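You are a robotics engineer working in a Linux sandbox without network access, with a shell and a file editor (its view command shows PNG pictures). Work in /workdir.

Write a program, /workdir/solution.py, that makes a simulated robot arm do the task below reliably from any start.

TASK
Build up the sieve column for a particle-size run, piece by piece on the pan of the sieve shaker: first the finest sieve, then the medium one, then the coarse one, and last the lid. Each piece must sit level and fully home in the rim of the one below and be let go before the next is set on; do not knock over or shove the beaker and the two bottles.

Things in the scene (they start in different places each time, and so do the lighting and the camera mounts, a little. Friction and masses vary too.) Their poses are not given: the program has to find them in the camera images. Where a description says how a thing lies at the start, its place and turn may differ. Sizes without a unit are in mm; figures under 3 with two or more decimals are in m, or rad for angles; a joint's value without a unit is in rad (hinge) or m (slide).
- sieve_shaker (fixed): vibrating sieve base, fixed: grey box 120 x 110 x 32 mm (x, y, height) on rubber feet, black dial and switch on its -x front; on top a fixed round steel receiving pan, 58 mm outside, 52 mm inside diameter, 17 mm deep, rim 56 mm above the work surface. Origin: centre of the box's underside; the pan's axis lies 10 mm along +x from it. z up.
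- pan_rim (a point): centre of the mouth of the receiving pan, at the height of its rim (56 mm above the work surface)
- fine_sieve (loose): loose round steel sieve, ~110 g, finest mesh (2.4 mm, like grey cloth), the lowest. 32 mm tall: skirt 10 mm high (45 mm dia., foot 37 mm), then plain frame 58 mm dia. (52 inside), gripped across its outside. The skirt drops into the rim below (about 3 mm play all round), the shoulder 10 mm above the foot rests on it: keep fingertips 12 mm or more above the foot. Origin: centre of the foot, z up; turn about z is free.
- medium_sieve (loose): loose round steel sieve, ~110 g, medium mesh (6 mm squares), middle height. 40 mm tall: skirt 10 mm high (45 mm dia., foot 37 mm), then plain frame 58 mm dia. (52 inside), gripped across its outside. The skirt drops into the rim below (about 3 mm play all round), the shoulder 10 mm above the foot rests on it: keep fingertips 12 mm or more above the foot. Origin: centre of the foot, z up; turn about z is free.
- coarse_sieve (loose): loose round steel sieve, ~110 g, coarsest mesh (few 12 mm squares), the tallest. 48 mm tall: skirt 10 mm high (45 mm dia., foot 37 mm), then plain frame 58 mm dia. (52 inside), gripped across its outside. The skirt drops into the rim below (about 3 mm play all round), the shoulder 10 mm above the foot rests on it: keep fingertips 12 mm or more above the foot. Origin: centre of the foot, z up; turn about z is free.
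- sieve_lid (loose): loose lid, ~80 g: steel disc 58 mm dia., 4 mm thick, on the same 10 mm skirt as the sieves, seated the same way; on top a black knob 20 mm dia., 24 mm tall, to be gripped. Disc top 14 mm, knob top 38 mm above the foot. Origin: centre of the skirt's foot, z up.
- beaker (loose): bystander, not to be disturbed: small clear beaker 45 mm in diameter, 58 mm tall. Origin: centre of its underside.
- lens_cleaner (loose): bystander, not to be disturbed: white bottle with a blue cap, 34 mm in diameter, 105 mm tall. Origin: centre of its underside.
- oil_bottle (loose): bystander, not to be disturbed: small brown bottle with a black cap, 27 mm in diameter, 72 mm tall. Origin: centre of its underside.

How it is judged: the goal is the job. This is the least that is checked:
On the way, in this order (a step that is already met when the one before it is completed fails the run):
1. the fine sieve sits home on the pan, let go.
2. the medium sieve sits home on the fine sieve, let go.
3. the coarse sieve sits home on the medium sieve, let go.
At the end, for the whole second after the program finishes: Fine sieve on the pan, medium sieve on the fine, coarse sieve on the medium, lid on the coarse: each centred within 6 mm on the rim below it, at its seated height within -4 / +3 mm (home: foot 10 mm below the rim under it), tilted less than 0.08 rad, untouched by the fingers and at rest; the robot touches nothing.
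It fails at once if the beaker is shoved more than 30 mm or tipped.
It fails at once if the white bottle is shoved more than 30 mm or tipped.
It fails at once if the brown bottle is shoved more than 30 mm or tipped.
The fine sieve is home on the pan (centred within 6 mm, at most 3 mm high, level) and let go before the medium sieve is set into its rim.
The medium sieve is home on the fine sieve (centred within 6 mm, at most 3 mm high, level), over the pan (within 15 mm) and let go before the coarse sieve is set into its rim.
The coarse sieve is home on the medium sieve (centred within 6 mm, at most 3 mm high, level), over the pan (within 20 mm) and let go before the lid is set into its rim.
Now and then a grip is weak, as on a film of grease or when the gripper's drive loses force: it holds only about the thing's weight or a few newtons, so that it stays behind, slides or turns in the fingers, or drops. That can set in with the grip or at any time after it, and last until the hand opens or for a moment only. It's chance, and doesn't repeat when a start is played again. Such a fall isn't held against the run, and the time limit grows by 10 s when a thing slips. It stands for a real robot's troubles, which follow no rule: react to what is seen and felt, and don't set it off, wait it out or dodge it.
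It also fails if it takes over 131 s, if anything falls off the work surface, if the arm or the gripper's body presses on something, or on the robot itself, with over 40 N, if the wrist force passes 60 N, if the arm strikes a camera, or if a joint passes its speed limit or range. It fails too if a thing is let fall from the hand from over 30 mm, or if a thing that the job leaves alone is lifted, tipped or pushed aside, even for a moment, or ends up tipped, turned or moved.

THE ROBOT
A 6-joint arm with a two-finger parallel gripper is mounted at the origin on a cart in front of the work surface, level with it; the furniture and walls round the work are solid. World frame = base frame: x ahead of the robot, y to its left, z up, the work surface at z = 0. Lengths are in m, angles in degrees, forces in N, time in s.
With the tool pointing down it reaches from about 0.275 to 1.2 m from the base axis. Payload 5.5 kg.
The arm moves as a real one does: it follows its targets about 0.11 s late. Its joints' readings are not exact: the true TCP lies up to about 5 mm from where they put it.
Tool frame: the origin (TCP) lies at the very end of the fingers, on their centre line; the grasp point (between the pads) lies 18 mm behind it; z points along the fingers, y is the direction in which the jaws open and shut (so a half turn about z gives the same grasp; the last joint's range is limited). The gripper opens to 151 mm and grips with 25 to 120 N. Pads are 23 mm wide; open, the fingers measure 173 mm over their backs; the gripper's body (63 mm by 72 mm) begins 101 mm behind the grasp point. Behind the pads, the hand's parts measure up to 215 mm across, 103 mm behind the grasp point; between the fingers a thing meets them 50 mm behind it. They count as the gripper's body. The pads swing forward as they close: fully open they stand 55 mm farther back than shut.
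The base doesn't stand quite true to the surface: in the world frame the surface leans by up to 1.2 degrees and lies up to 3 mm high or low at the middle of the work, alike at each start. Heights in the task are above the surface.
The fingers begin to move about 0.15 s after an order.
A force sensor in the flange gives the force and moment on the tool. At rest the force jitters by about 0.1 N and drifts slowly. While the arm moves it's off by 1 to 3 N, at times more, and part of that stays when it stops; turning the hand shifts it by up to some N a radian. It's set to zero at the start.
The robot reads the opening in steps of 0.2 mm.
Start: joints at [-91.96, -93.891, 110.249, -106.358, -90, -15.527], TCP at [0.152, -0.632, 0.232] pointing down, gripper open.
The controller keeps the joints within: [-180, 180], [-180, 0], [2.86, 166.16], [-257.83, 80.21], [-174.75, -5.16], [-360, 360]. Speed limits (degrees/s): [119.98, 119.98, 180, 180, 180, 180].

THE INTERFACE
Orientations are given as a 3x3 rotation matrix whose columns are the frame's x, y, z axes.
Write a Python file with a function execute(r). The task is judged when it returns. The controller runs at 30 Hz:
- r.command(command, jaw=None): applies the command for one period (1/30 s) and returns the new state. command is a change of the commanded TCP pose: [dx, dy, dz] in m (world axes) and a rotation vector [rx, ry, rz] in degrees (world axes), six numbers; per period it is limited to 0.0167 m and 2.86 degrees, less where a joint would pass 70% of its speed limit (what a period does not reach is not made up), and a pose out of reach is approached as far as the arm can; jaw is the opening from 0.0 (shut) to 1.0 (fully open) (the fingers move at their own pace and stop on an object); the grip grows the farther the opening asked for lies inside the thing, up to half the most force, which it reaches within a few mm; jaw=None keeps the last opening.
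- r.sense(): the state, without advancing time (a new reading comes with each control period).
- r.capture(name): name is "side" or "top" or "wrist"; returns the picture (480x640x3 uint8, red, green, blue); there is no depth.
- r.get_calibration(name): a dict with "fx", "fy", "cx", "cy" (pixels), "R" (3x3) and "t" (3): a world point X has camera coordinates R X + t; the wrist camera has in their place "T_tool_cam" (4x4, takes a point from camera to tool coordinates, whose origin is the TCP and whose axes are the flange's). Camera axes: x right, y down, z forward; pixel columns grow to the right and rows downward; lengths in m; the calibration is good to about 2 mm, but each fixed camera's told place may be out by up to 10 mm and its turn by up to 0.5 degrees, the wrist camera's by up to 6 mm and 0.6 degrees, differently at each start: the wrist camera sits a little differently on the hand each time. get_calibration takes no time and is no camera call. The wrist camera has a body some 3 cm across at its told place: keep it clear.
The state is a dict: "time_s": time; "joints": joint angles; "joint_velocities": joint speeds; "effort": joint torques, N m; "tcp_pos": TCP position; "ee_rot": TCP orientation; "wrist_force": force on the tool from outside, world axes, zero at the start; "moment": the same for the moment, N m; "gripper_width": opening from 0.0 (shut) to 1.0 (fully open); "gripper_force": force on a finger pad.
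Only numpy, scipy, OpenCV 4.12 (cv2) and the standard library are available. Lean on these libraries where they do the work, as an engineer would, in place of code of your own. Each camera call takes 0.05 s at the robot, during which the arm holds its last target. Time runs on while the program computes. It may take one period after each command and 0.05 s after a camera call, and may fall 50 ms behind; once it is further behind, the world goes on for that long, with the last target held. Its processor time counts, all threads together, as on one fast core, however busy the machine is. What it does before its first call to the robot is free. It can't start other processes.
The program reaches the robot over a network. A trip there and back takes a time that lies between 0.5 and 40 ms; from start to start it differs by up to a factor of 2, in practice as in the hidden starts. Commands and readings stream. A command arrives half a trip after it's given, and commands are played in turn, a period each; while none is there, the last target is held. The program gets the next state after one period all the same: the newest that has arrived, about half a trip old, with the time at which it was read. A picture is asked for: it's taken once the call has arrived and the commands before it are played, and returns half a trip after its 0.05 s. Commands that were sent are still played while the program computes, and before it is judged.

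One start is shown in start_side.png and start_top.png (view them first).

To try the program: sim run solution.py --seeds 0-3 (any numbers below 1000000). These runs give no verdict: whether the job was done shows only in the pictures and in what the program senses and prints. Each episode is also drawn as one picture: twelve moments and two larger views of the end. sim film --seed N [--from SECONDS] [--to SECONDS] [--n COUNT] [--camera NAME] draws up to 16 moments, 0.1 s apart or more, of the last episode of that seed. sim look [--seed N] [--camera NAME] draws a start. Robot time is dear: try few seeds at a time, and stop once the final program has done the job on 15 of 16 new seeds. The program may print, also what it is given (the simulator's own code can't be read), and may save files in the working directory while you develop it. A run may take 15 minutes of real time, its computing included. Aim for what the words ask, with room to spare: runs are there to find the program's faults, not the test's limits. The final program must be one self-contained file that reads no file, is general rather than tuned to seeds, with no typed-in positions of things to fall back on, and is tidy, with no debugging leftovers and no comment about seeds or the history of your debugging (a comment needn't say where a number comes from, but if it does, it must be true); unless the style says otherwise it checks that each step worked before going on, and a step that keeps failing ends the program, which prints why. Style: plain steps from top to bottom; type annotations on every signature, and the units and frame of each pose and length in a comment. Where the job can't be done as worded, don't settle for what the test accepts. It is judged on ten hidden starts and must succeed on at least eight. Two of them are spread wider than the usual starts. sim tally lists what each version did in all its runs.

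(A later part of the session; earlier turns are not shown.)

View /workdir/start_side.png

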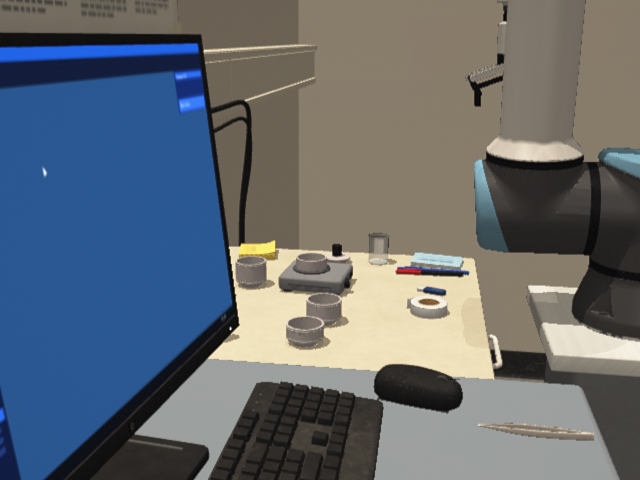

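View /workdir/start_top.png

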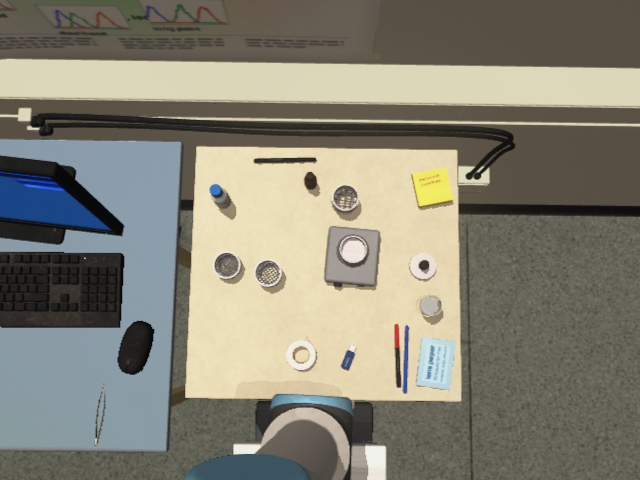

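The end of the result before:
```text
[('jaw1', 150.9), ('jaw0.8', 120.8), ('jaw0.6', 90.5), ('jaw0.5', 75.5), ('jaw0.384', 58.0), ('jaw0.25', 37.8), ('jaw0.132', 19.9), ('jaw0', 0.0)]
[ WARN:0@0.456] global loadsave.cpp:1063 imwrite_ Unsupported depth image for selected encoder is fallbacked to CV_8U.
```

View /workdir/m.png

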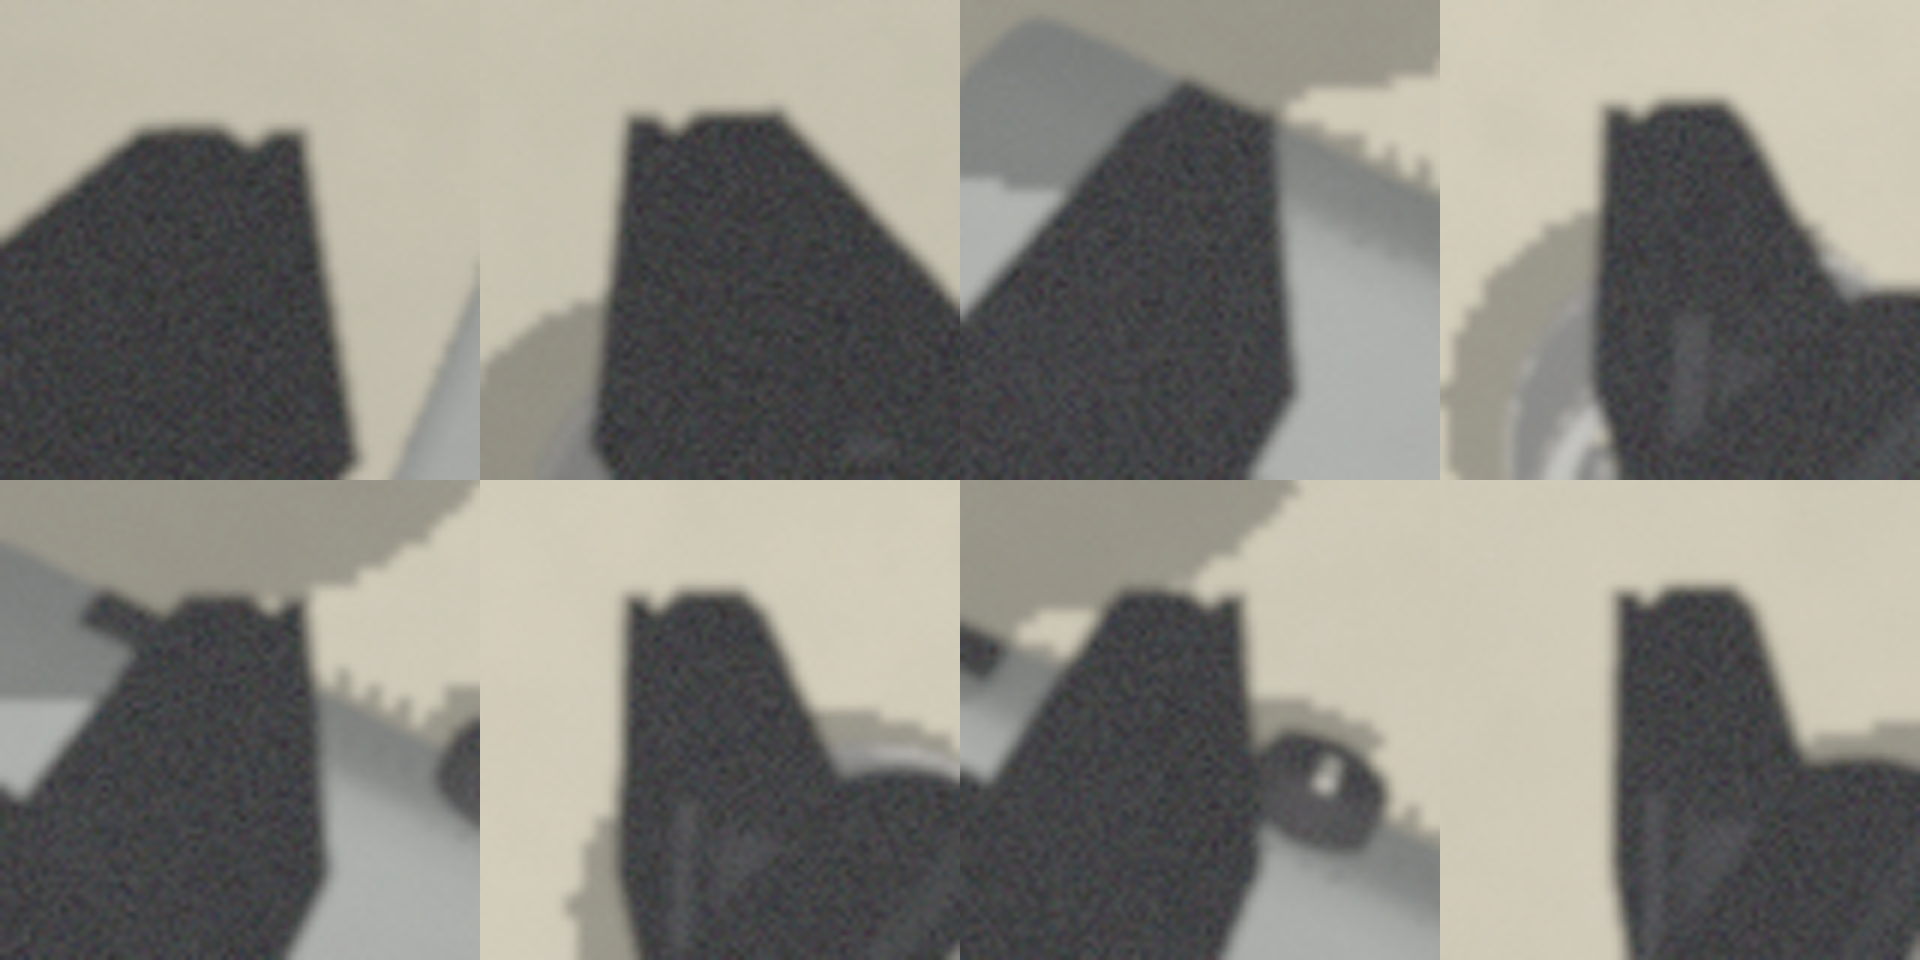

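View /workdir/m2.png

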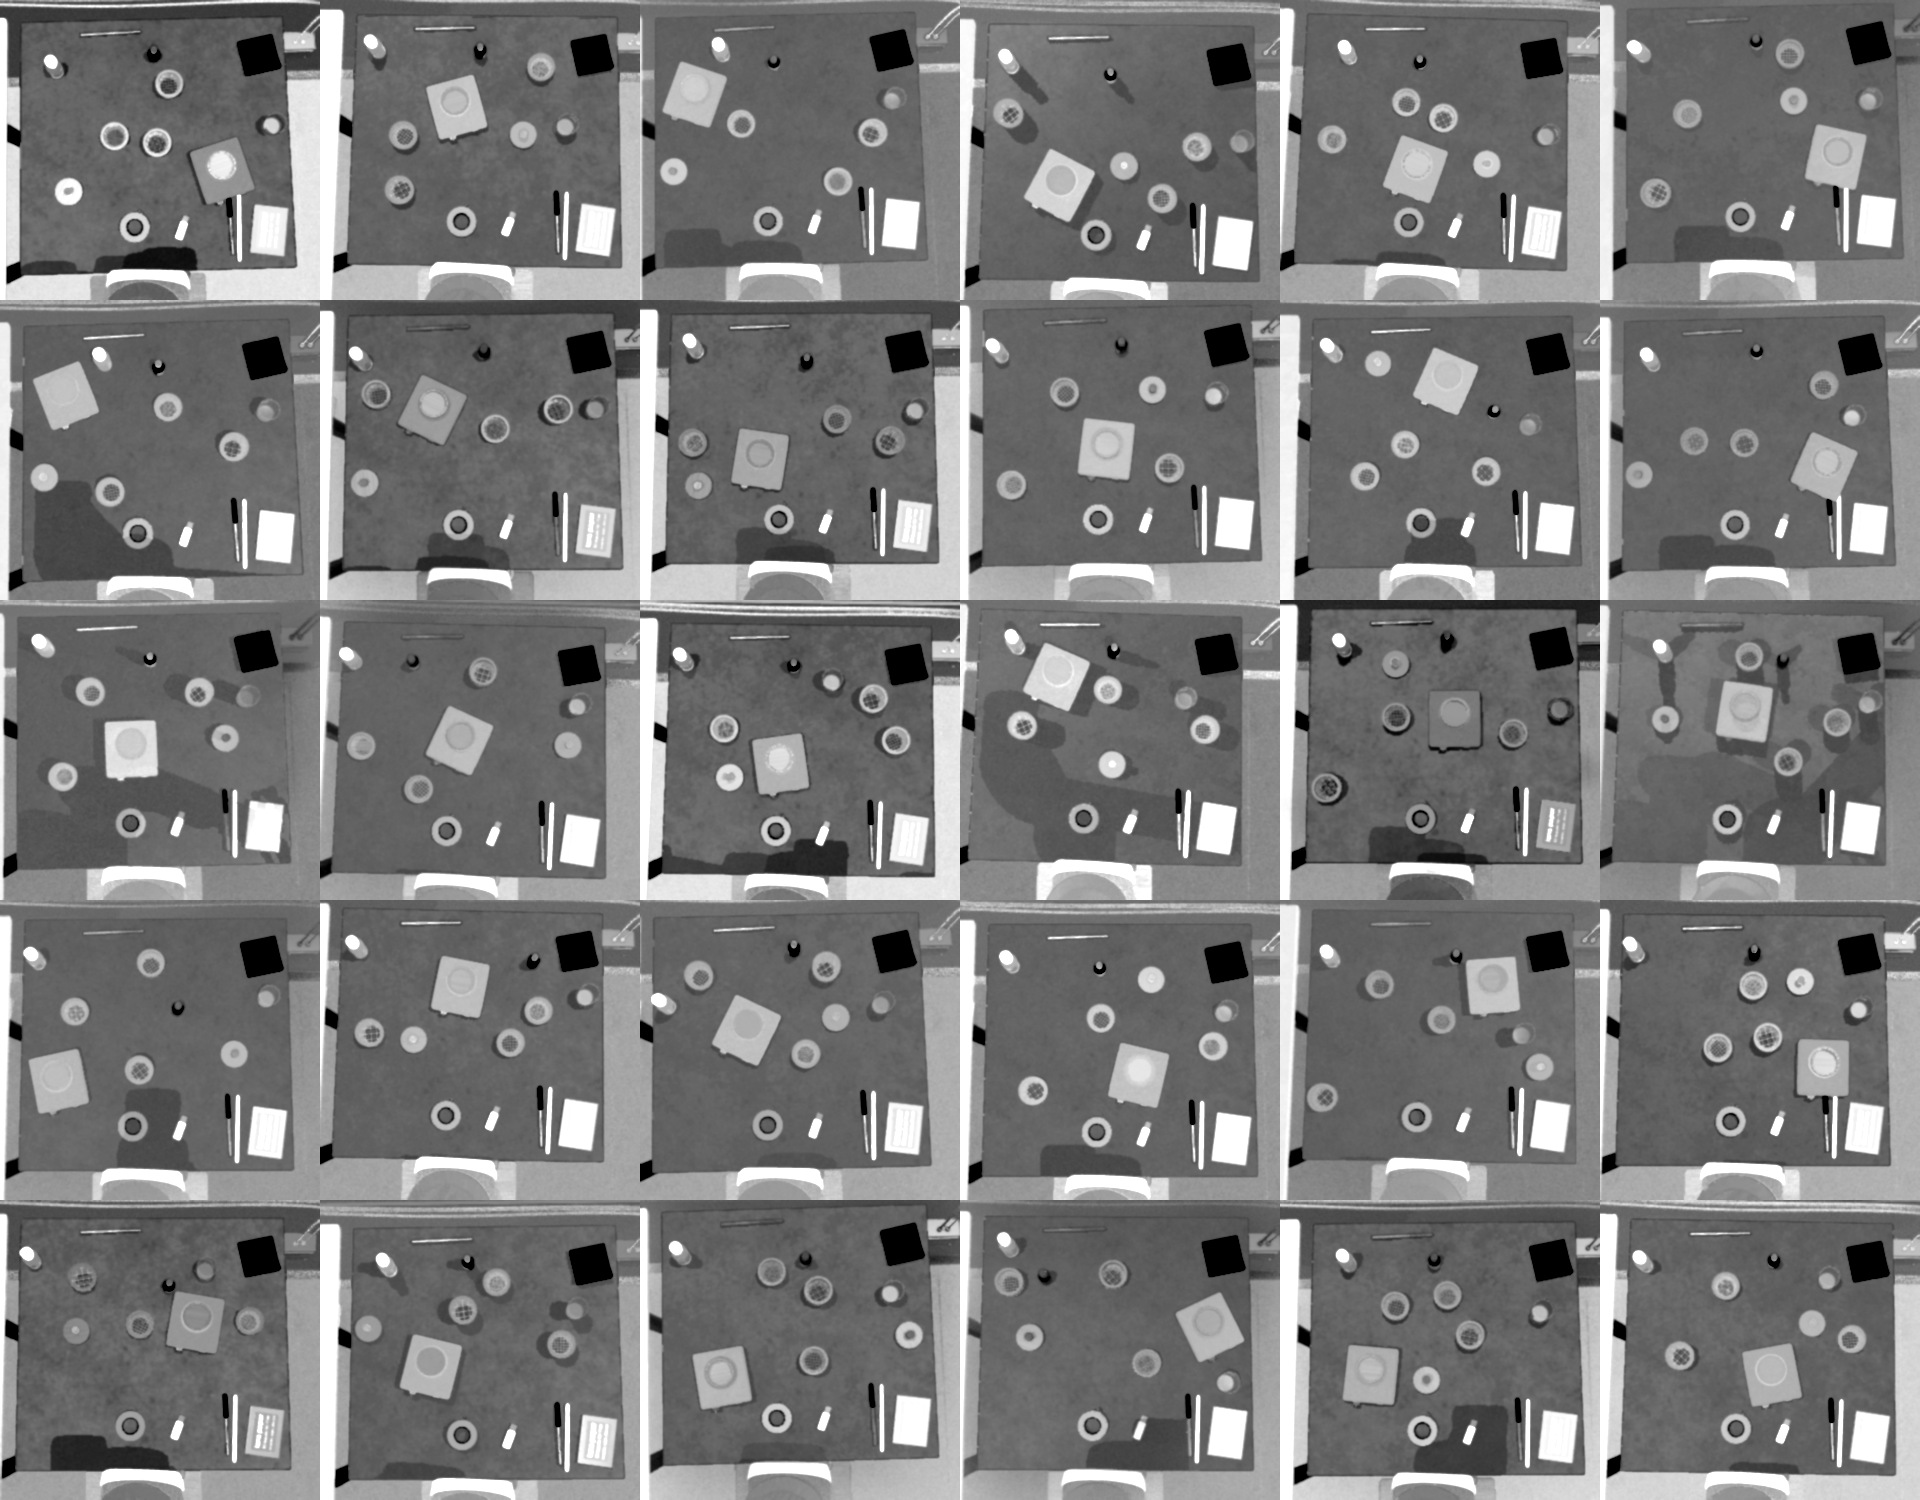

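```bash
cd /workdir; cat > v.py <<'E'
import numpy as np, cv2, pickle
from scipy.optimize import least_squares
from scipy.ndimage import map_coordinates
np.set_printoptions(precision=2,suppress=True,linewidth=160)
class View:
    def __init__(s,im,c,T):
        s.im=im; s.K=c; s.R=T[:3,:3].T; s.o=T[:3,3]
        f=cv2.GaussianBlur(im.astype(np.float32),(0,0),.7)
        gx=cv2.Sobel(f,-1,1,0,scale=1/8); gy=cv2.Sobel(f,-1,0,1,scale=1/8)
        s.xx=(gx*gx).mean(2); s.yy=(gy*gy).mean(2); s.xy=(gx*gy).mean(2)
    def proj(s,P):
        q=(P-s.o)@s.R.T; return q[...,:2]/q[...,2:]*[s.K['fx'],s.K['fy']]+[s.K['cx'],s.K['cy']]
def tv(st):
    T=np.eye(4); T[:3,:3]=st['ee_rot']; T[:3,3]=st['tcp_pos']; return T
A=np.linspace(0,2*np.pi,90,endpoint=False); U=np.c_[np.cos(A),np.sin(A),0*A]
def edges(v,c,r,reach):
    p=v.proj(c+r*U); t=np.roll(p,-1,0)-np.roll(p,1,0); t/=np.linalg.norm(t,axis=1)[:,None]; n=np.c_[t[:,1],-t[:,0]]
    d=np.arange(-reach-.5,reach+.51,.5); q=p[:,None]+d[None,:,None]*n[:,None]
    S=lambda a: map_coordinates(a,[q[...,1],q[...,0]],order=1)
    xx,yy,xy=S(v.xx),S(v.yy),S(v.xy); nx,ny=n[:,:1],n[:,1:]
    g=nx*nx*xx+2*nx*ny*xy+ny*ny*yy; m=np.sqrt(np.maximum(g,0)); al=(2*g-xx-yy)/(xx+yy+1)
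    pk=(m[:,1:-1]>m[:,:-2])&(m[:,1:-1]>=m[:,2:])
    w=pk*np.clip(al[:,1:-1],0,1)**2*np.exp(-.5*(d[1:-1]/reach)**2); k=w.argmax(1); i=np.arange(len(p))
    a,b,cc=m[i,k],m[i,k+1],m[i,k+2]; off=d[k+1]+.25*(a-cc)/np.minimum(a-2*b+cc,-1e-6)
    return p+np.clip(off,-9,9)[:,None]*n,n,w[i,k]
E
cat > t1.py <<'E'
from v import *
cal,sh,log=pickle.load(open('d/p1.pkl','rb'))
W=cal['wrist']; V={t:View(im,W,tv(st)@W['T_tool_cam']) for t,im,st,_ in sh}
def search(v,c,rs,zs,R=40):
    den=v.xx+v.yy+1; c2=np.pad((v.xx-v.yy)/den,200); s2=np.pad(2*v.xy/den,200); best=(-1,)
    for z in zs:
        cc=c+[0,0,z]; acc=0
        for r in rs:
            p=v.proj(cc+r*U); t=np.roll(p,-1,0)-np.roll(p,1,0); an=2*np.arctan2(-t[:,0],t[:,1])
            for (x,y),a in zip(np.round(p).astype(int)+200,an):
                acc=acc+np.cos(a)*c2[y-R:y+R+1,x-R:x+R+1]+np.sin(a)*s2[y-R:y+R+1,x-R:x+R+1]
        acc/=90*len(rs); _,m,_,l=cv2.minMaxLoc(acc)
        if m>best[0]:
            uv=v.proj(cc)+np.array(l)-R; d=v.R.T@np.r_[(uv-[W['cx'],W['cy']])/W['fx'],1]
            best=(m,v.o+d*(cc[2]-v.o[2])/d[2])
    return best
out=[]
for nm,c,tags in [('coarse',[.587,.142,.048],['coarse_hi','coarse_lo','med_hi']),('med',[.542,.057,.04],['med_hi','med_lo','coarse_hi','coarse_lo','pan_hi']),('fine',[.431,.159,.032],['fine_hi','fine_lo','jaw1']),('pan',[.568,-.132,.056],['pan_hi','pan_lo','pan-120','pan-240']),('lid',[.464,-.233,.014],['lid_hi','lid_lo','pan_lo'])]:
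    rs=[.029] if nm=='lid' else [.029,.026]
    cs=[]
    for t in tags:
        v=V[t]; m,c1=search(v,np.array(c),rs,np.arange(-.012,.013,.004))
        for reach in (2.5,2,1.5,1.5):
            E=[edges(v,c1,r,reach) for r in rs]
            f=lambda x: np.concatenate([((v.proj(x+r*U)-q)*n).sum(1)*w for r,(q,n,w) in zip(rs,E)])
            c1=least_squares(f,c1,loss='cauchy',f_scale=.4,x_scale=1e-3).x
        ds=[]
        for r,(q,n,w) in zip(rs,E):
            e=((q-v.proj(c1+r*U))*n).sum(1)[w>.4]; ds+= [len(e),np.median(e),np.std(e)]
        print(nm,t,round(m,2),c1*1e3,np.array(ds))
        u0=v.proj(c1).astype(int); im=cv2.resize(np.pad(v.im,((80,80),(80,80),(0,0)))[u0[1]:u0[1]+160,u0[0]:u0[0]+160],None,fx=2,fy=2,interpolation=cv2.INTER_CUBIC)
        for r,(q,n,w) in zip(rs,E):
            for p in v.proj(c1+r*U): cv2.circle(im,tuple(np.round((p-u0+80.5)*2-.5).astype(int)),0,(255,0,0),-1)
        out.append(im)
cv2.imwrite('m.png',np.vstack([np.hstack(out[i:i+6]) for i in range(0,18,6)])[...,::-1])
E
python3 t1.py
```

View /workdir/m.png

```text
coarse coarse_hi 0.76 [589.23 139.54  50.47] [69.   -0.2   0.38 72.    0.19  0.35]
coarse coarse_lo 0.8 [589.32 140.16  49.95] [66.   -0.05  0.36 71.    0.05  0.31]
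coarse med_hi 0.67 [588.97 139.57  48.81] [58.   -0.12  0.34 51.    0.12  0.25]
med med_hi 0.74 [544.4   56.91  42.08] [71.   -0.2   0.45 64.    0.16  0.29]
med med_lo 0.78 [544.57  57.7   41.39] [65.   -0.05  0.48 75.    0.03  0.3 ]
med coarse_hi 0.71 [545.18  56.93  42.58] [66.    0.06  0.35 69.   -0.11  0.25]
med coarse_lo 0.71 [544.87  57.85  43.27] [84.    0.01  0.35 66.   -0.01  0.27]
med pan_hi 0.76 [543.39  57.3   37.3 ] [63.   -0.07  0.41 74.    0.04  0.26]
fine fine_hi 0.78 [431.71 157.17  35.56] [70.   -0.1   0.34 73.    0.1   0.28]
fine fine_lo 0.79 [431.76 157.93  35.32] [61.   -0.05  0.48 71.    0.02  0.23]
fine jaw1 0.94 [430.66 156.9   31.21] [71.   -0.17  0.28 88.    0.07  0.2 ]
pan pan_hi 0.82 [ 570.17 -136.46   53.42] [81.    0.32  0.41 69.   -0.42  0.46]
pan pan_lo 0.74 [ 570.35 -135.68   53.87] [74.    0.17  0.4  63.   -0.36  0.54]
pan pan-120 0.77 [ 565.19 -137.3    65.97] [52.    0.09  0.84 68.   -0.08  0.8 ]
pan pan-240 0.82 [ 568.66 -138.88   53.38] [85.    0.13  0.35 70.   -0.31  0.69]
lid lid_hi 0.74 [ 464.48 -239.02    9.89] [76.   -0.    0.47]
lid lid_lo 0.74 [ 464.33 -238.06   11.12] [75.   -0.02  0.48]
lid pan_lo 0.6 [ 464.97 -236.92   16.6 ] [58.    0.01  0.28]
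```

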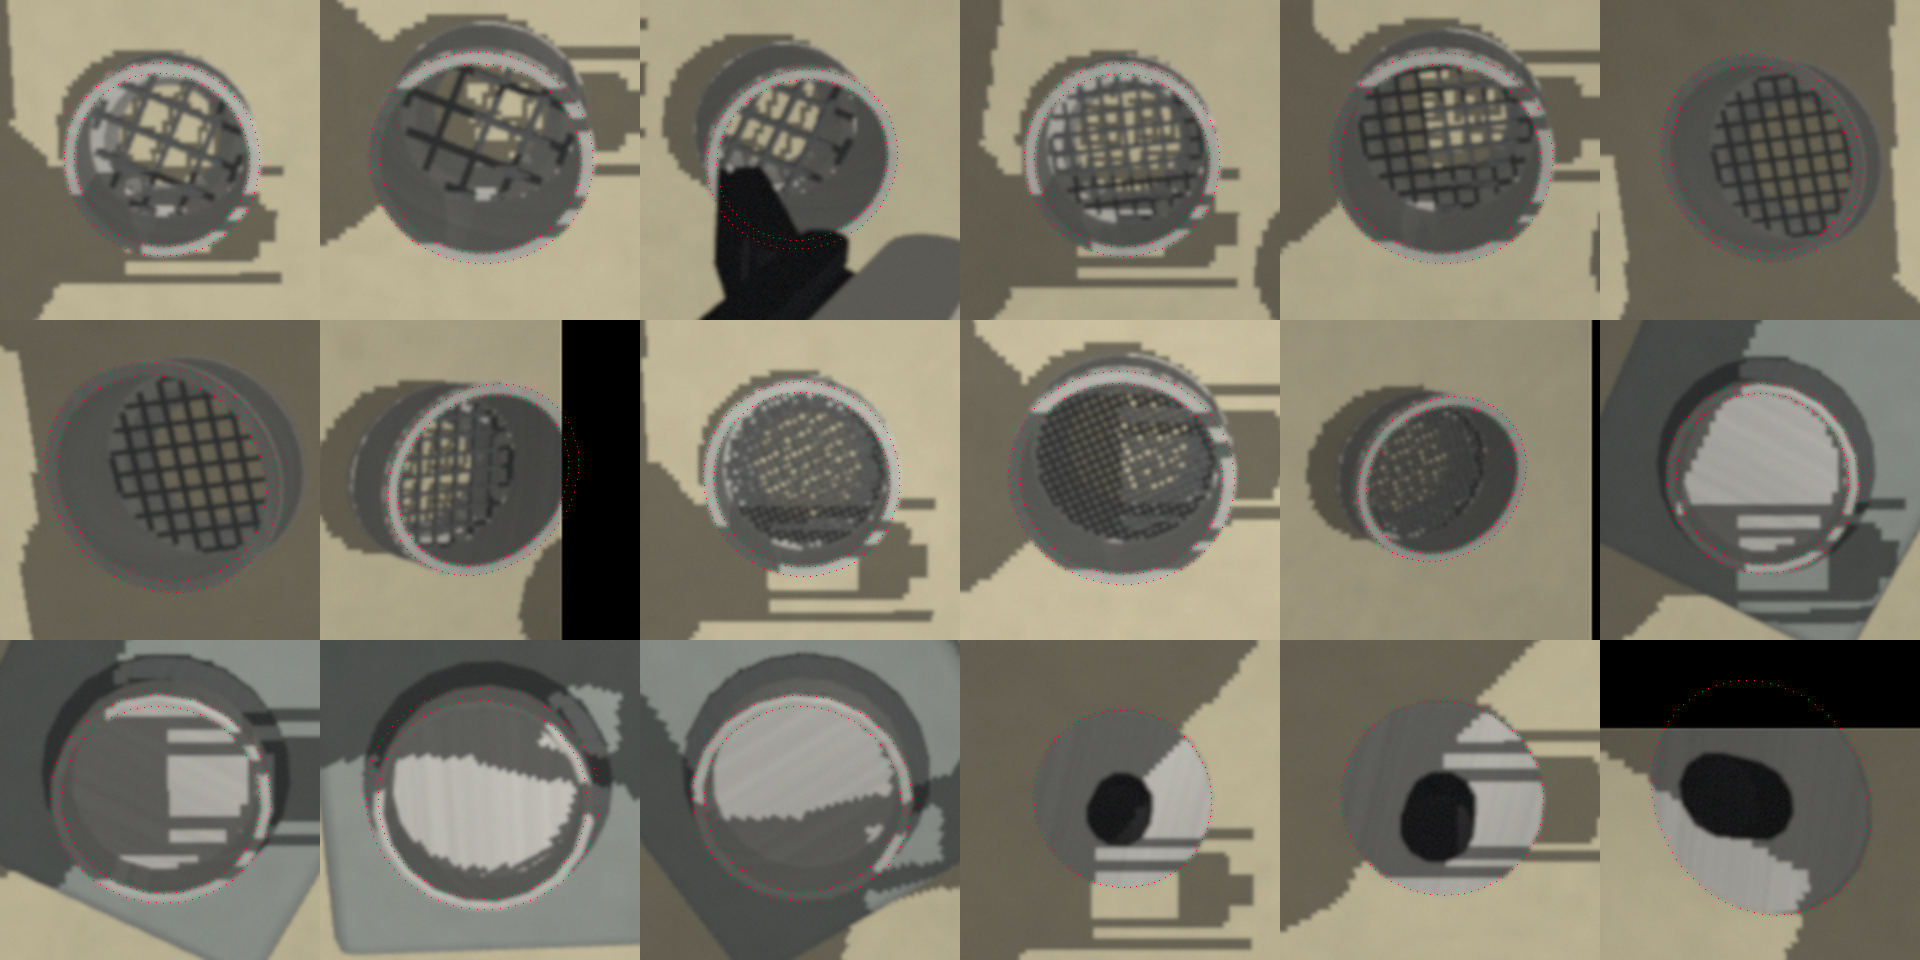

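```bash
cd /workdir; cat > t2.py <<'E'
from v import *
from scipy.spatial.transform import Rotation as Rot
cal,sh,log=pickle.load(open('d/p1.pkl','rb'))
W=cal['wrist']; V={t:View(im,W,tv(st)@W['T_tool_cam']) for t,im,st,_ in sh}; TT={t:tv(st) for t,im,st,_ in sh}
O=[('coarse',[.5893,.140,.050],['coarse_hi','coarse_lo','med_hi']),('med',[.5445,.057,.042],['med_hi','med_lo','coarse_hi','coarse_lo','pan_hi']),('fine',[.4317,.1575,.035],['fine_hi','fine_lo','jaw1']),('pan',[.5702,-.136,.054],['pan_hi','pan_lo','pan-120','pan-240','lid_lo'][:4]),('lid',[.4644,-.2385,.011],['lid_hi','lid_lo','pan_lo'])]
class V2(View):
    def proj(s,P):
        q=(P-s.o)@s.R.T; u=q[...,:2]/q[...,2:]; u=u*(1+s.k*(u**2).sum(-1,keepdims=True))
        return u*s.K['fx']*s.f+[s.K['cx'],s.K['cy']]
for v in V.values(): v.__class__=V2
def setx(x):
    Tc=W['T_tool_cam'].copy(); Tc[:3,3]+=x[:3]*1e-3; Tc[:3,:3]=Rot.from_rotvec(np.radians(x[3:6])).as_matrix()@Tc[:3,:3]
    for t,v in V.items(): T=TT[t]@Tc; v.R=T[:3,:3].T; v.o=T[:3,3]; v.k=x[6]; v.f=1+x[7]
    L=[]
    for i,(nm,c,tags) in enumerate(O):
        rs={'lid':x[12:13],'pan':x[10:12]}.get(nm,x[8:10])
        for t in tags:
            for r in rs: L.append((V[t],x[13+3*i:16+3*i]*1e-3,r*1e-3))
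    return L,Tc
x=np.r_[np.zeros(8),29,26,29,26,29,np.concatenate([o[1] for o in O])*1e3]; x0=x.copy()
sg=np.r_[4,4,4,.4,.4,.4,.1,.005,np.ones(5),np.ones(15)*20]
for reach in (4,4,3,3,2.5,2,2,1.5,1.5):
    E=[edges(v,c,r,reach) for v,c,r in setx(x)[0]]
    f=lambda x: np.concatenate([((v.proj(c+r*U)-q)*n).sum(1)*w for (v,c,r),(q,n,w) in zip(setx(x)[0],E)]+[(x-x0)/sg*.5])
    x=least_squares(f,x,loss='cauchy',f_scale=.5,x_scale=sg).x
print(x[:6],x[6:8]*100,x[8:13],x[13:].reshape(5,3),np.median(abs(f(x))))
Tc=setx(x)[1]; v=V['jaw1']; v.R=Tc[:3,:3].T; v.o=Tc[:3,3]
for t,w,z in (('jaw1',150.9,55),('coarse_hi',90.5,14.2),('jaw0.384',58,5.5)):
    g=V[t].im.mean(2)
    for sgn in (-1,1):
        p=v.proj(np.array([[.0115,sgn*w/2e3,-z*1e-3],[-.0115,sgn*w/2e3,-z*1e-3]])); 
        a=np.round(p[0]).astype(int); row=g[a[1]+12,a[0]-12:a[0]+13]; col=g[a[1]-12:a[1]+13,a[0]+sgn*14]
        def cr(r):
            m=(r[0]+r[-1])/2; k=np.nonzero(np.diff(r>m))[0][0]; return k+(m-r[k])/(r[k+1]-r[k])-12
        print(t,p.ravel(),'pred u',np.interp(a[1]+12,p[:,1],p[:,0]).round(2),'obs',round(a[0]+cr(row),2),round(a[1]+cr(col),2))
E
python3 t2.py
```

```text
[-0.08 -2.86  0.46 -0.62 -0.15  0.4 ] [-0.18 -1.11] [29.14 26.   28.7  26.17 29.17] [[ 589.26  139.36   51.84]
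 [ 544.36   56.91   43.39]
 [ 431.62  157.06   37.1 ]
 [ 569.54 -136.43   57.39]
 [ 464.02 -238.49   13.18]] 0.1284120810508676
jaw1 [ 77.06 280.9   86.59 335.85] pred u 79.16 obs 70.66 291.82
jaw1 [482.62 277.18 476.81 331.96] pred u 481.37 obs 483.57 287.8
coarse_hi [185.98 244.21 190.46 290.91] pred u 187.11 obs 181.95 252.93
coarse_hi [386.52 242.48 384.7  289.1 ] pred u 386.07 obs 386.64 251.23
jaw0.384 [225.41 237.83 228.53 283.06] pred u 226.25 obs 221.9 246.59
jaw0.384 [349.29 236.77 348.67 281.95] pred u 349.12 obs 348.69 245.11
```

```bash
cd /workdir; python3 - <<'E'
s=open('t2.py').read()
s=s.replace("x0=x.copy()","x0=x.copy(); x[0]=x0[0]=3; x[2]=x0[2]=3; x[13::3]-=3; x[15::3]-=3").replace("x[13::3]-=3","x[13::3]-=3.").replace(".1,.005",".1,.0001")
s+='''
for (v,c,r),(q,n,w) in zip(setx(x)[0],E):
    e=((v.proj(c+r*U)-q)*n).sum(1)[w>.4]; print([k for k in V if V[k] is v],round(r*1e3,1),len(e),np.median(e).round(2),np.median(abs(e)).round(2))
'''
open('t2b.py','w').write(s)
E
python3 t2b.py
```

```text
[ 3.45 -2.31  2.48 -0.66 -0.11  0.38] [-0.32 -0.  ] [29.16 26.01 28.71 26.14 29.14] [[ 586.55  140.15   46.74]
 [ 541.57   57.7    38.51]
 [ 428.93  157.83   31.88]
 [ 566.8  -135.6    52.39]
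 [ 461.25 -237.66    8.35]] 0.13641255225881585
jaw1 [ 71.42 292.85  81.19 348.25] pred u 73.56 obs 72.61 290.96
jaw1 [483.35 288.99 477.48 344.19] pred u 482.07 obs 482.69 288.15
coarse_hi [182.42 253.65 187.01 300.77] pred u 183.62 obs 182.79 252.34
coarse_hi [385.97 251.86 384.16 298.89] pred u 385.51 obs 386.12 251.22
jaw0.384 [222.5  246.83 225.71 292.48] pred u 223.35 obs 222.66 245.79
jaw0.384 [348.24 245.74 347.63 291.33] pred u 348.07 obs 348.59 245.09
['coarse_hi'] 29.2 69 0.19 0.24
['coarse_hi'] 26.0 71 -0.05 0.11
['coarse_lo'] 29.2 69 -0.05 0.23
['coarse_lo'] 26.0 74 0.06 0.16
['med_hi'] 29.2 58 -0.04 0.21
['med_hi'] 26.0 51 -0.06 0.26
['med_hi'] 29.2 73 0.07 0.32
['med_hi'] 26.0 65 0.04 0.22
['med_lo'] 29.2 65 -0.04 0.18
['med_lo'] 26.0 74 0.07 0.24
['coarse_hi'] 29.2 68 -0.4 0.43
['coarse_hi'] 26.0 70 0.01 0.23
['coarse_lo'] 29.2 83 -0.06 0.29
['coarse_lo'] 26.0 63 0.21 0.3
['pan_hi'] 29.2 64 -0.15 0.26
['pan_hi'] 26.0 74 -0.1 0.18
['fine_hi'] 29.2 71 0.06 0.25
['fine_hi'] 26.0 74 0.05 0.15
['fine_lo'] 29.2 62 0.05 0.24
['fine_lo'] 26.0 73 0.11 0.16
['jaw1'] 29.2 71 0.1 0.2
['jaw1'] 26.0 88 -0.04 0.12
['pan_hi'] 28.7 81 -0.09 0.29
['pan_hi'] 26.1 65 -0.02 0.26
['pan_lo'] 28.7 75 0.07 0.26
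['pan_lo'] 26.1 64 0.02 0.29
['pan-120'] 28.7 77 -0.01 0.18
['pan-120'] 26.1 57 -0.03 0.18
['pan-240'] 28.7 86 0.05 0.2
['pan-240'] 26.1 83 0.09 0.32
['lid_hi'] 29.1 76 -0.14 0.26
['lid_lo'] 29.1 72 -0.06 0.26
['pan_lo'] 29.1 60 0.2 0.33
```

```bash
cd /workdir; for s in $(seq 40 119); do f=$(sim look --seed $s --camera top | sed 's/picture: //'); mv $f tops/$s.png; done
cat > t3.py <<'E'
import numpy as np, cv2, pickle
np.set_printoptions(precision=2,suppress=True,linewidth=200)
cal,_=pickle.load(open('d/p0.pkl','rb')); C=cal['top']
K=np.array([[C['fx'],0,C['cx']],[0,C['fy'],C['cy']],[0,0,1]]); P=K@np.c_[C['R'],C['t']]
def rect(im,c,half,res):
    n=int(round(half/res)); G=np.array([[res,0,c[0]-n*res],[0,res,c[1]-n*res],[0,0,c[2]],[0,0,1]])
    return cv2.warpPerspective(im,P@G,(2*n+1,)*2,flags=cv2.INTER_CUBIC|cv2.WARP_INVERSE_MAP)
def ring(f,radii,res):
    f=cv2.GaussianBlur(f,(0,0),.7); gx=cv2.Sobel(f,-1,1,0,scale=1/8); gy=cv2.Sobel(f,-1,0,1,scale=1/8)
    xx,yy,xy=(gx*gx).mean(2),(gy*gy).mean(2),(gx*gy).mean(2); d=xx+yy+2
    n=int(max(radii)/res)+2; y,x=np.mgrid[-n:n+1,-n:n+1]; r=np.hypot(x,y); a=2*np.arctan2(y,x)
    w=sum(np.clip(1-abs(r-q/res),0,1) for q in radii); w/=w.sum()
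    return cv2.filter2D((xx-yy)/d,-1,w*np.cos(a))+cv2.filter2D(2*xy/d,-1,w*np.sin(a))
c=np.array([.52,-.03,.04]); res=.002; rows=[]; vis=[]
for s in range(120):
    im=cv2.imread(f'tops/{s}.png')[...,::-1].astype(np.float32); f=rect(im,c,.32,res)
    sc=ring(f,(.029,.027),res); L=np.log(np.maximum(cv2.GaussianBlur(f,(0,0),.8),0)+4); ch=L[...,2]-L[...,:2].mean(2); ch-=np.median(ch[60:260,60:260]); g=f.mean(2); T=np.median(g[60:260,60:260])
    Y,X=np.mgrid[:321,:321]; v=np.clip(f,0,255).astype(np.uint8).copy()
    for k in range(8):
        _,m,_,(x,y)=cv2.minMaxLoc(sc); r=np.hypot(X-x,Y-y)*2; sc[r<40]=-1
        core=np.median(g[r<7]); mid=np.median(g[(r>14)&(r<22)]); out=(r>38)&(r<44)
        tex=np.median(abs(cv2.Laplacian(g,-1))[r<14])/mid
        rows.append([s,k,m,c[0]+(x-160)*res,c[1]+(y-160)*res,core/mid,np.median(g[r<20])/T,np.median(g[out])/T,np.percentile(ch[out],25)*10,np.percentile(ch[(r>15)&(r<20)],10)*10,tex])
        cv2.circle(v,(x,y),15,(255,0,0) if m>.5 else (0,0,255),1); cv2.putText(v,f'{m*100:.0f}',(x+12,y-10),0,.35,(200,0,0))
    vis.append(v)
R=np.array(rows); np.save('d/top.npy',R)
for k in range(8): print(k,np.percentile(R[R[:,1]==k,2],[0,5,50,95,100]))
print(R[:16]); print(R[20*8:21*8]); print(R[23*8:26*8])
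G=R[R[:,2]>.55]; print(np.percentile(G[:,3],[0,50,90,95,99,100])*1e3,np.percentile(G[:,4],[0,1,99,100])*1e3)
o=np.argsort(R[R[:,1]==5,2])[:24]
cv2.imwrite('m.png',np.vstack([np.hstack([vis[j] for j in o[i:i+6]]) for i in range(0,24,6)])[...,::-1])
E
python3 t3.py
```

View /workdir/m.png

```text
0 [0.85 0.87 0.9  0.94 0.98]
1 [0.83 0.85 0.88 0.91 0.93]
2 [0.81 0.83 0.86 0.89 0.9 ]
3 [0.77 0.8  0.85 0.88 0.89]
4 [0.69 0.77 0.84 0.87 0.88]
5 [0.63 0.68 0.79 0.85 0.88]
6 [0.42 0.46 0.6  0.75 0.79]
7 [0.39 0.41 0.47 0.6  0.69]
[[ 0.    0.    0.88  0.43  0.16  1.07  0.5   1.01 -0.    1.    0.27]
 [ 0.    1.    0.87  0.59  0.14  1.44  0.61  1.01 -0.01  0.22  0.43]
 [ 0.    2.    0.87  0.54  0.06  1.22  0.58  1.02  0.01  0.53  0.38]
 [ 0.    3.    0.86  0.34  0.02  0.97  1.    1.   -0.06 -0.66  0.01]
 [ 0.    4.    0.85  0.57 -0.13  1.    1.03  0.8   1.67  1.53  0.01]
 [ 0.    5.    0.77  0.46 -0.23  0.16  1.01  1.   -0.04  1.54  0.22]
 [ 0.    6.    0.66  0.59 -0.28  1.17  0.91  0.98 -0.08  0.31  0.02]
 [ 0.    7.    0.47  0.72  0.23  0.96  0.59  0.99 -0.04  0.    0.18]
 [ 1.    0.    0.89  0.55  0.24  1.01  0.47  0.99 -0.1   0.82  0.16]
 [ 1.    1.    0.87  0.71  0.11  1.38  0.57  1.   -0.12  0.11  0.32]
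 [ 1.    2.    0.85  0.57 -0.15  1.5   0.61  1.01 -0.02  0.08  0.54]
 [ 1.    3.    0.85  0.47  0.16  1.    0.94  0.7   1.96  1.46  0.01]
 [ 1.    4.    0.84  0.58  0.    0.16  0.91  1.01 -0.01  1.43  0.15]
 [ 1.    5.    0.84  0.37  0.04  1.    0.99  0.99 -0.09 -1.    0.01]
 [ 1.    6.    0.56  0.72  0.22  1.05  0.54  1.   -0.05 -0.57  0.18]
 [ 1.    7.    0.51  0.59 -0.26  1.    0.93  1.   -0.04 -0.03  0.03]]
[[20.    0.    0.92  0.52  0.04  1.18  1.09  0.76  2.05  1.71  0.02]
 [20.    1.    0.89  0.63  0.13  1.04  0.47  1.01 -0.16  0.24  0.17]
 [20.    2.    0.84  0.63 -0.1   0.96  0.46  1.03 -0.29  0.16  0.25]
 [20.    3.    0.77  0.45  0.19  1.03  0.48  0.56 -0.29  0.77  0.12]
 [20.    4.    0.69  0.53 -0.15  0.36  0.87  1.07  0.09  1.37  0.1 ]
 [20.    5.    0.64  0.35  0.05  0.89  0.55  0.55 -0.31 -1.09  0.06]
 [20.    6.    0.57  0.64 -0.05  1.    0.54  1.03 -0.06 -0.33  0.01]
 [20.    7.    0.44  0.63 -0.15  0.99  0.57  1.05  0.06 -0.34  0.01]]
[[23.    0.    0.88  0.67  0.11  1.44  0.85  0.7   1.93  1.84  0.03]
 [23.    1.    0.87  0.36  0.06  0.58  0.57  0.94 -0.28 -1.13  0.02]
 [23.    2.    0.85  0.56  0.19  1.07  0.4   0.99 -0.22  0.27  0.31]
 [23.    3.    0.81  0.63  0.01  1.14  0.38  0.76 -0.33  1.49  0.18]
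 [23.    4.    0.81  0.54 -0.2   1.01  0.44  0.9  -0.3   0.44  0.23]
 [23.    5.    0.74  0.47 -0.    0.16  0.92  1.14  0.02  1.94  0.16]
 [23.    6.    0.58  0.53  0.12  1.01  0.76  1.14 -0.17 -0.37  0.01]
 [23.    7.    0.57  0.53 -0.24  1.01  0.77  0.9  -0.06 -0.36  0.01]
 [24.    0.    0.89  0.58 -0.05  1.    1.03  0.85  0.27  0.82  0.  ]
 [24.    1.    0.86  0.54 -0.17  1.11  0.55  1.   -0.04 -0.23  0.19]
 [24.    2.    0.86  0.57  0.08  1.23  0.64  1.   -0.02 -0.66  0.26]
 [24.    3.    0.86  0.42  0.22  1.23  0.59  0.99 -0.35 -0.77  0.37]
 [24.    4.    0.84  0.36  0.02  1.04  0.97  1.   -0.54 -1.48  0.01]
 [24.    5.    0.77  0.69  0.08  0.21  1.02  1.   -0.01  0.84  0.16]
 [24.    6.    0.74  0.59 -0.27  1.    0.73  1.   -0.11 -0.92  0.01]
 [24.    7.    0.43  0.52 -0.35  1.03  0.42  0.42  0.58  0.9   0.04]
 [25.    0.    0.92  0.36  0.05  0.65  0.73  1.   -0.33 -0.94  0.04]
 [25.    1.    0.88  0.48 -0.08  1.03  0.45  0.99 -0.26  0.02  0.17]
 [25.    2.    0.86  0.56 -0.18  1.13  0.43  1.01 -0.26  0.31  0.09]
 [25.    3.    0.86  0.6   0.01  1.41  0.91  0.81  1.48  1.24  0.04]
 [25.    4.    0.85  0.7   0.01  1.05  0.45  1.02 -0.28  0.13  0.2 ]
 [25.    5.    0.69  0.57  0.18  0.32  0.81  1.07 -0.03  1.27  0.12]
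 [25.    6.    0.55  0.42 -0.08  0.99  0.68  0.85 -0.35 -0.47  0.01]
 [25.    7.    0.55  0.6  -0.25  1.02  0.9   0.94 -0.29 -0.31  0.02]]
[324.   534.   656.2  680.   714.26 734.  ] [-280. -264.  244.  260.]
```

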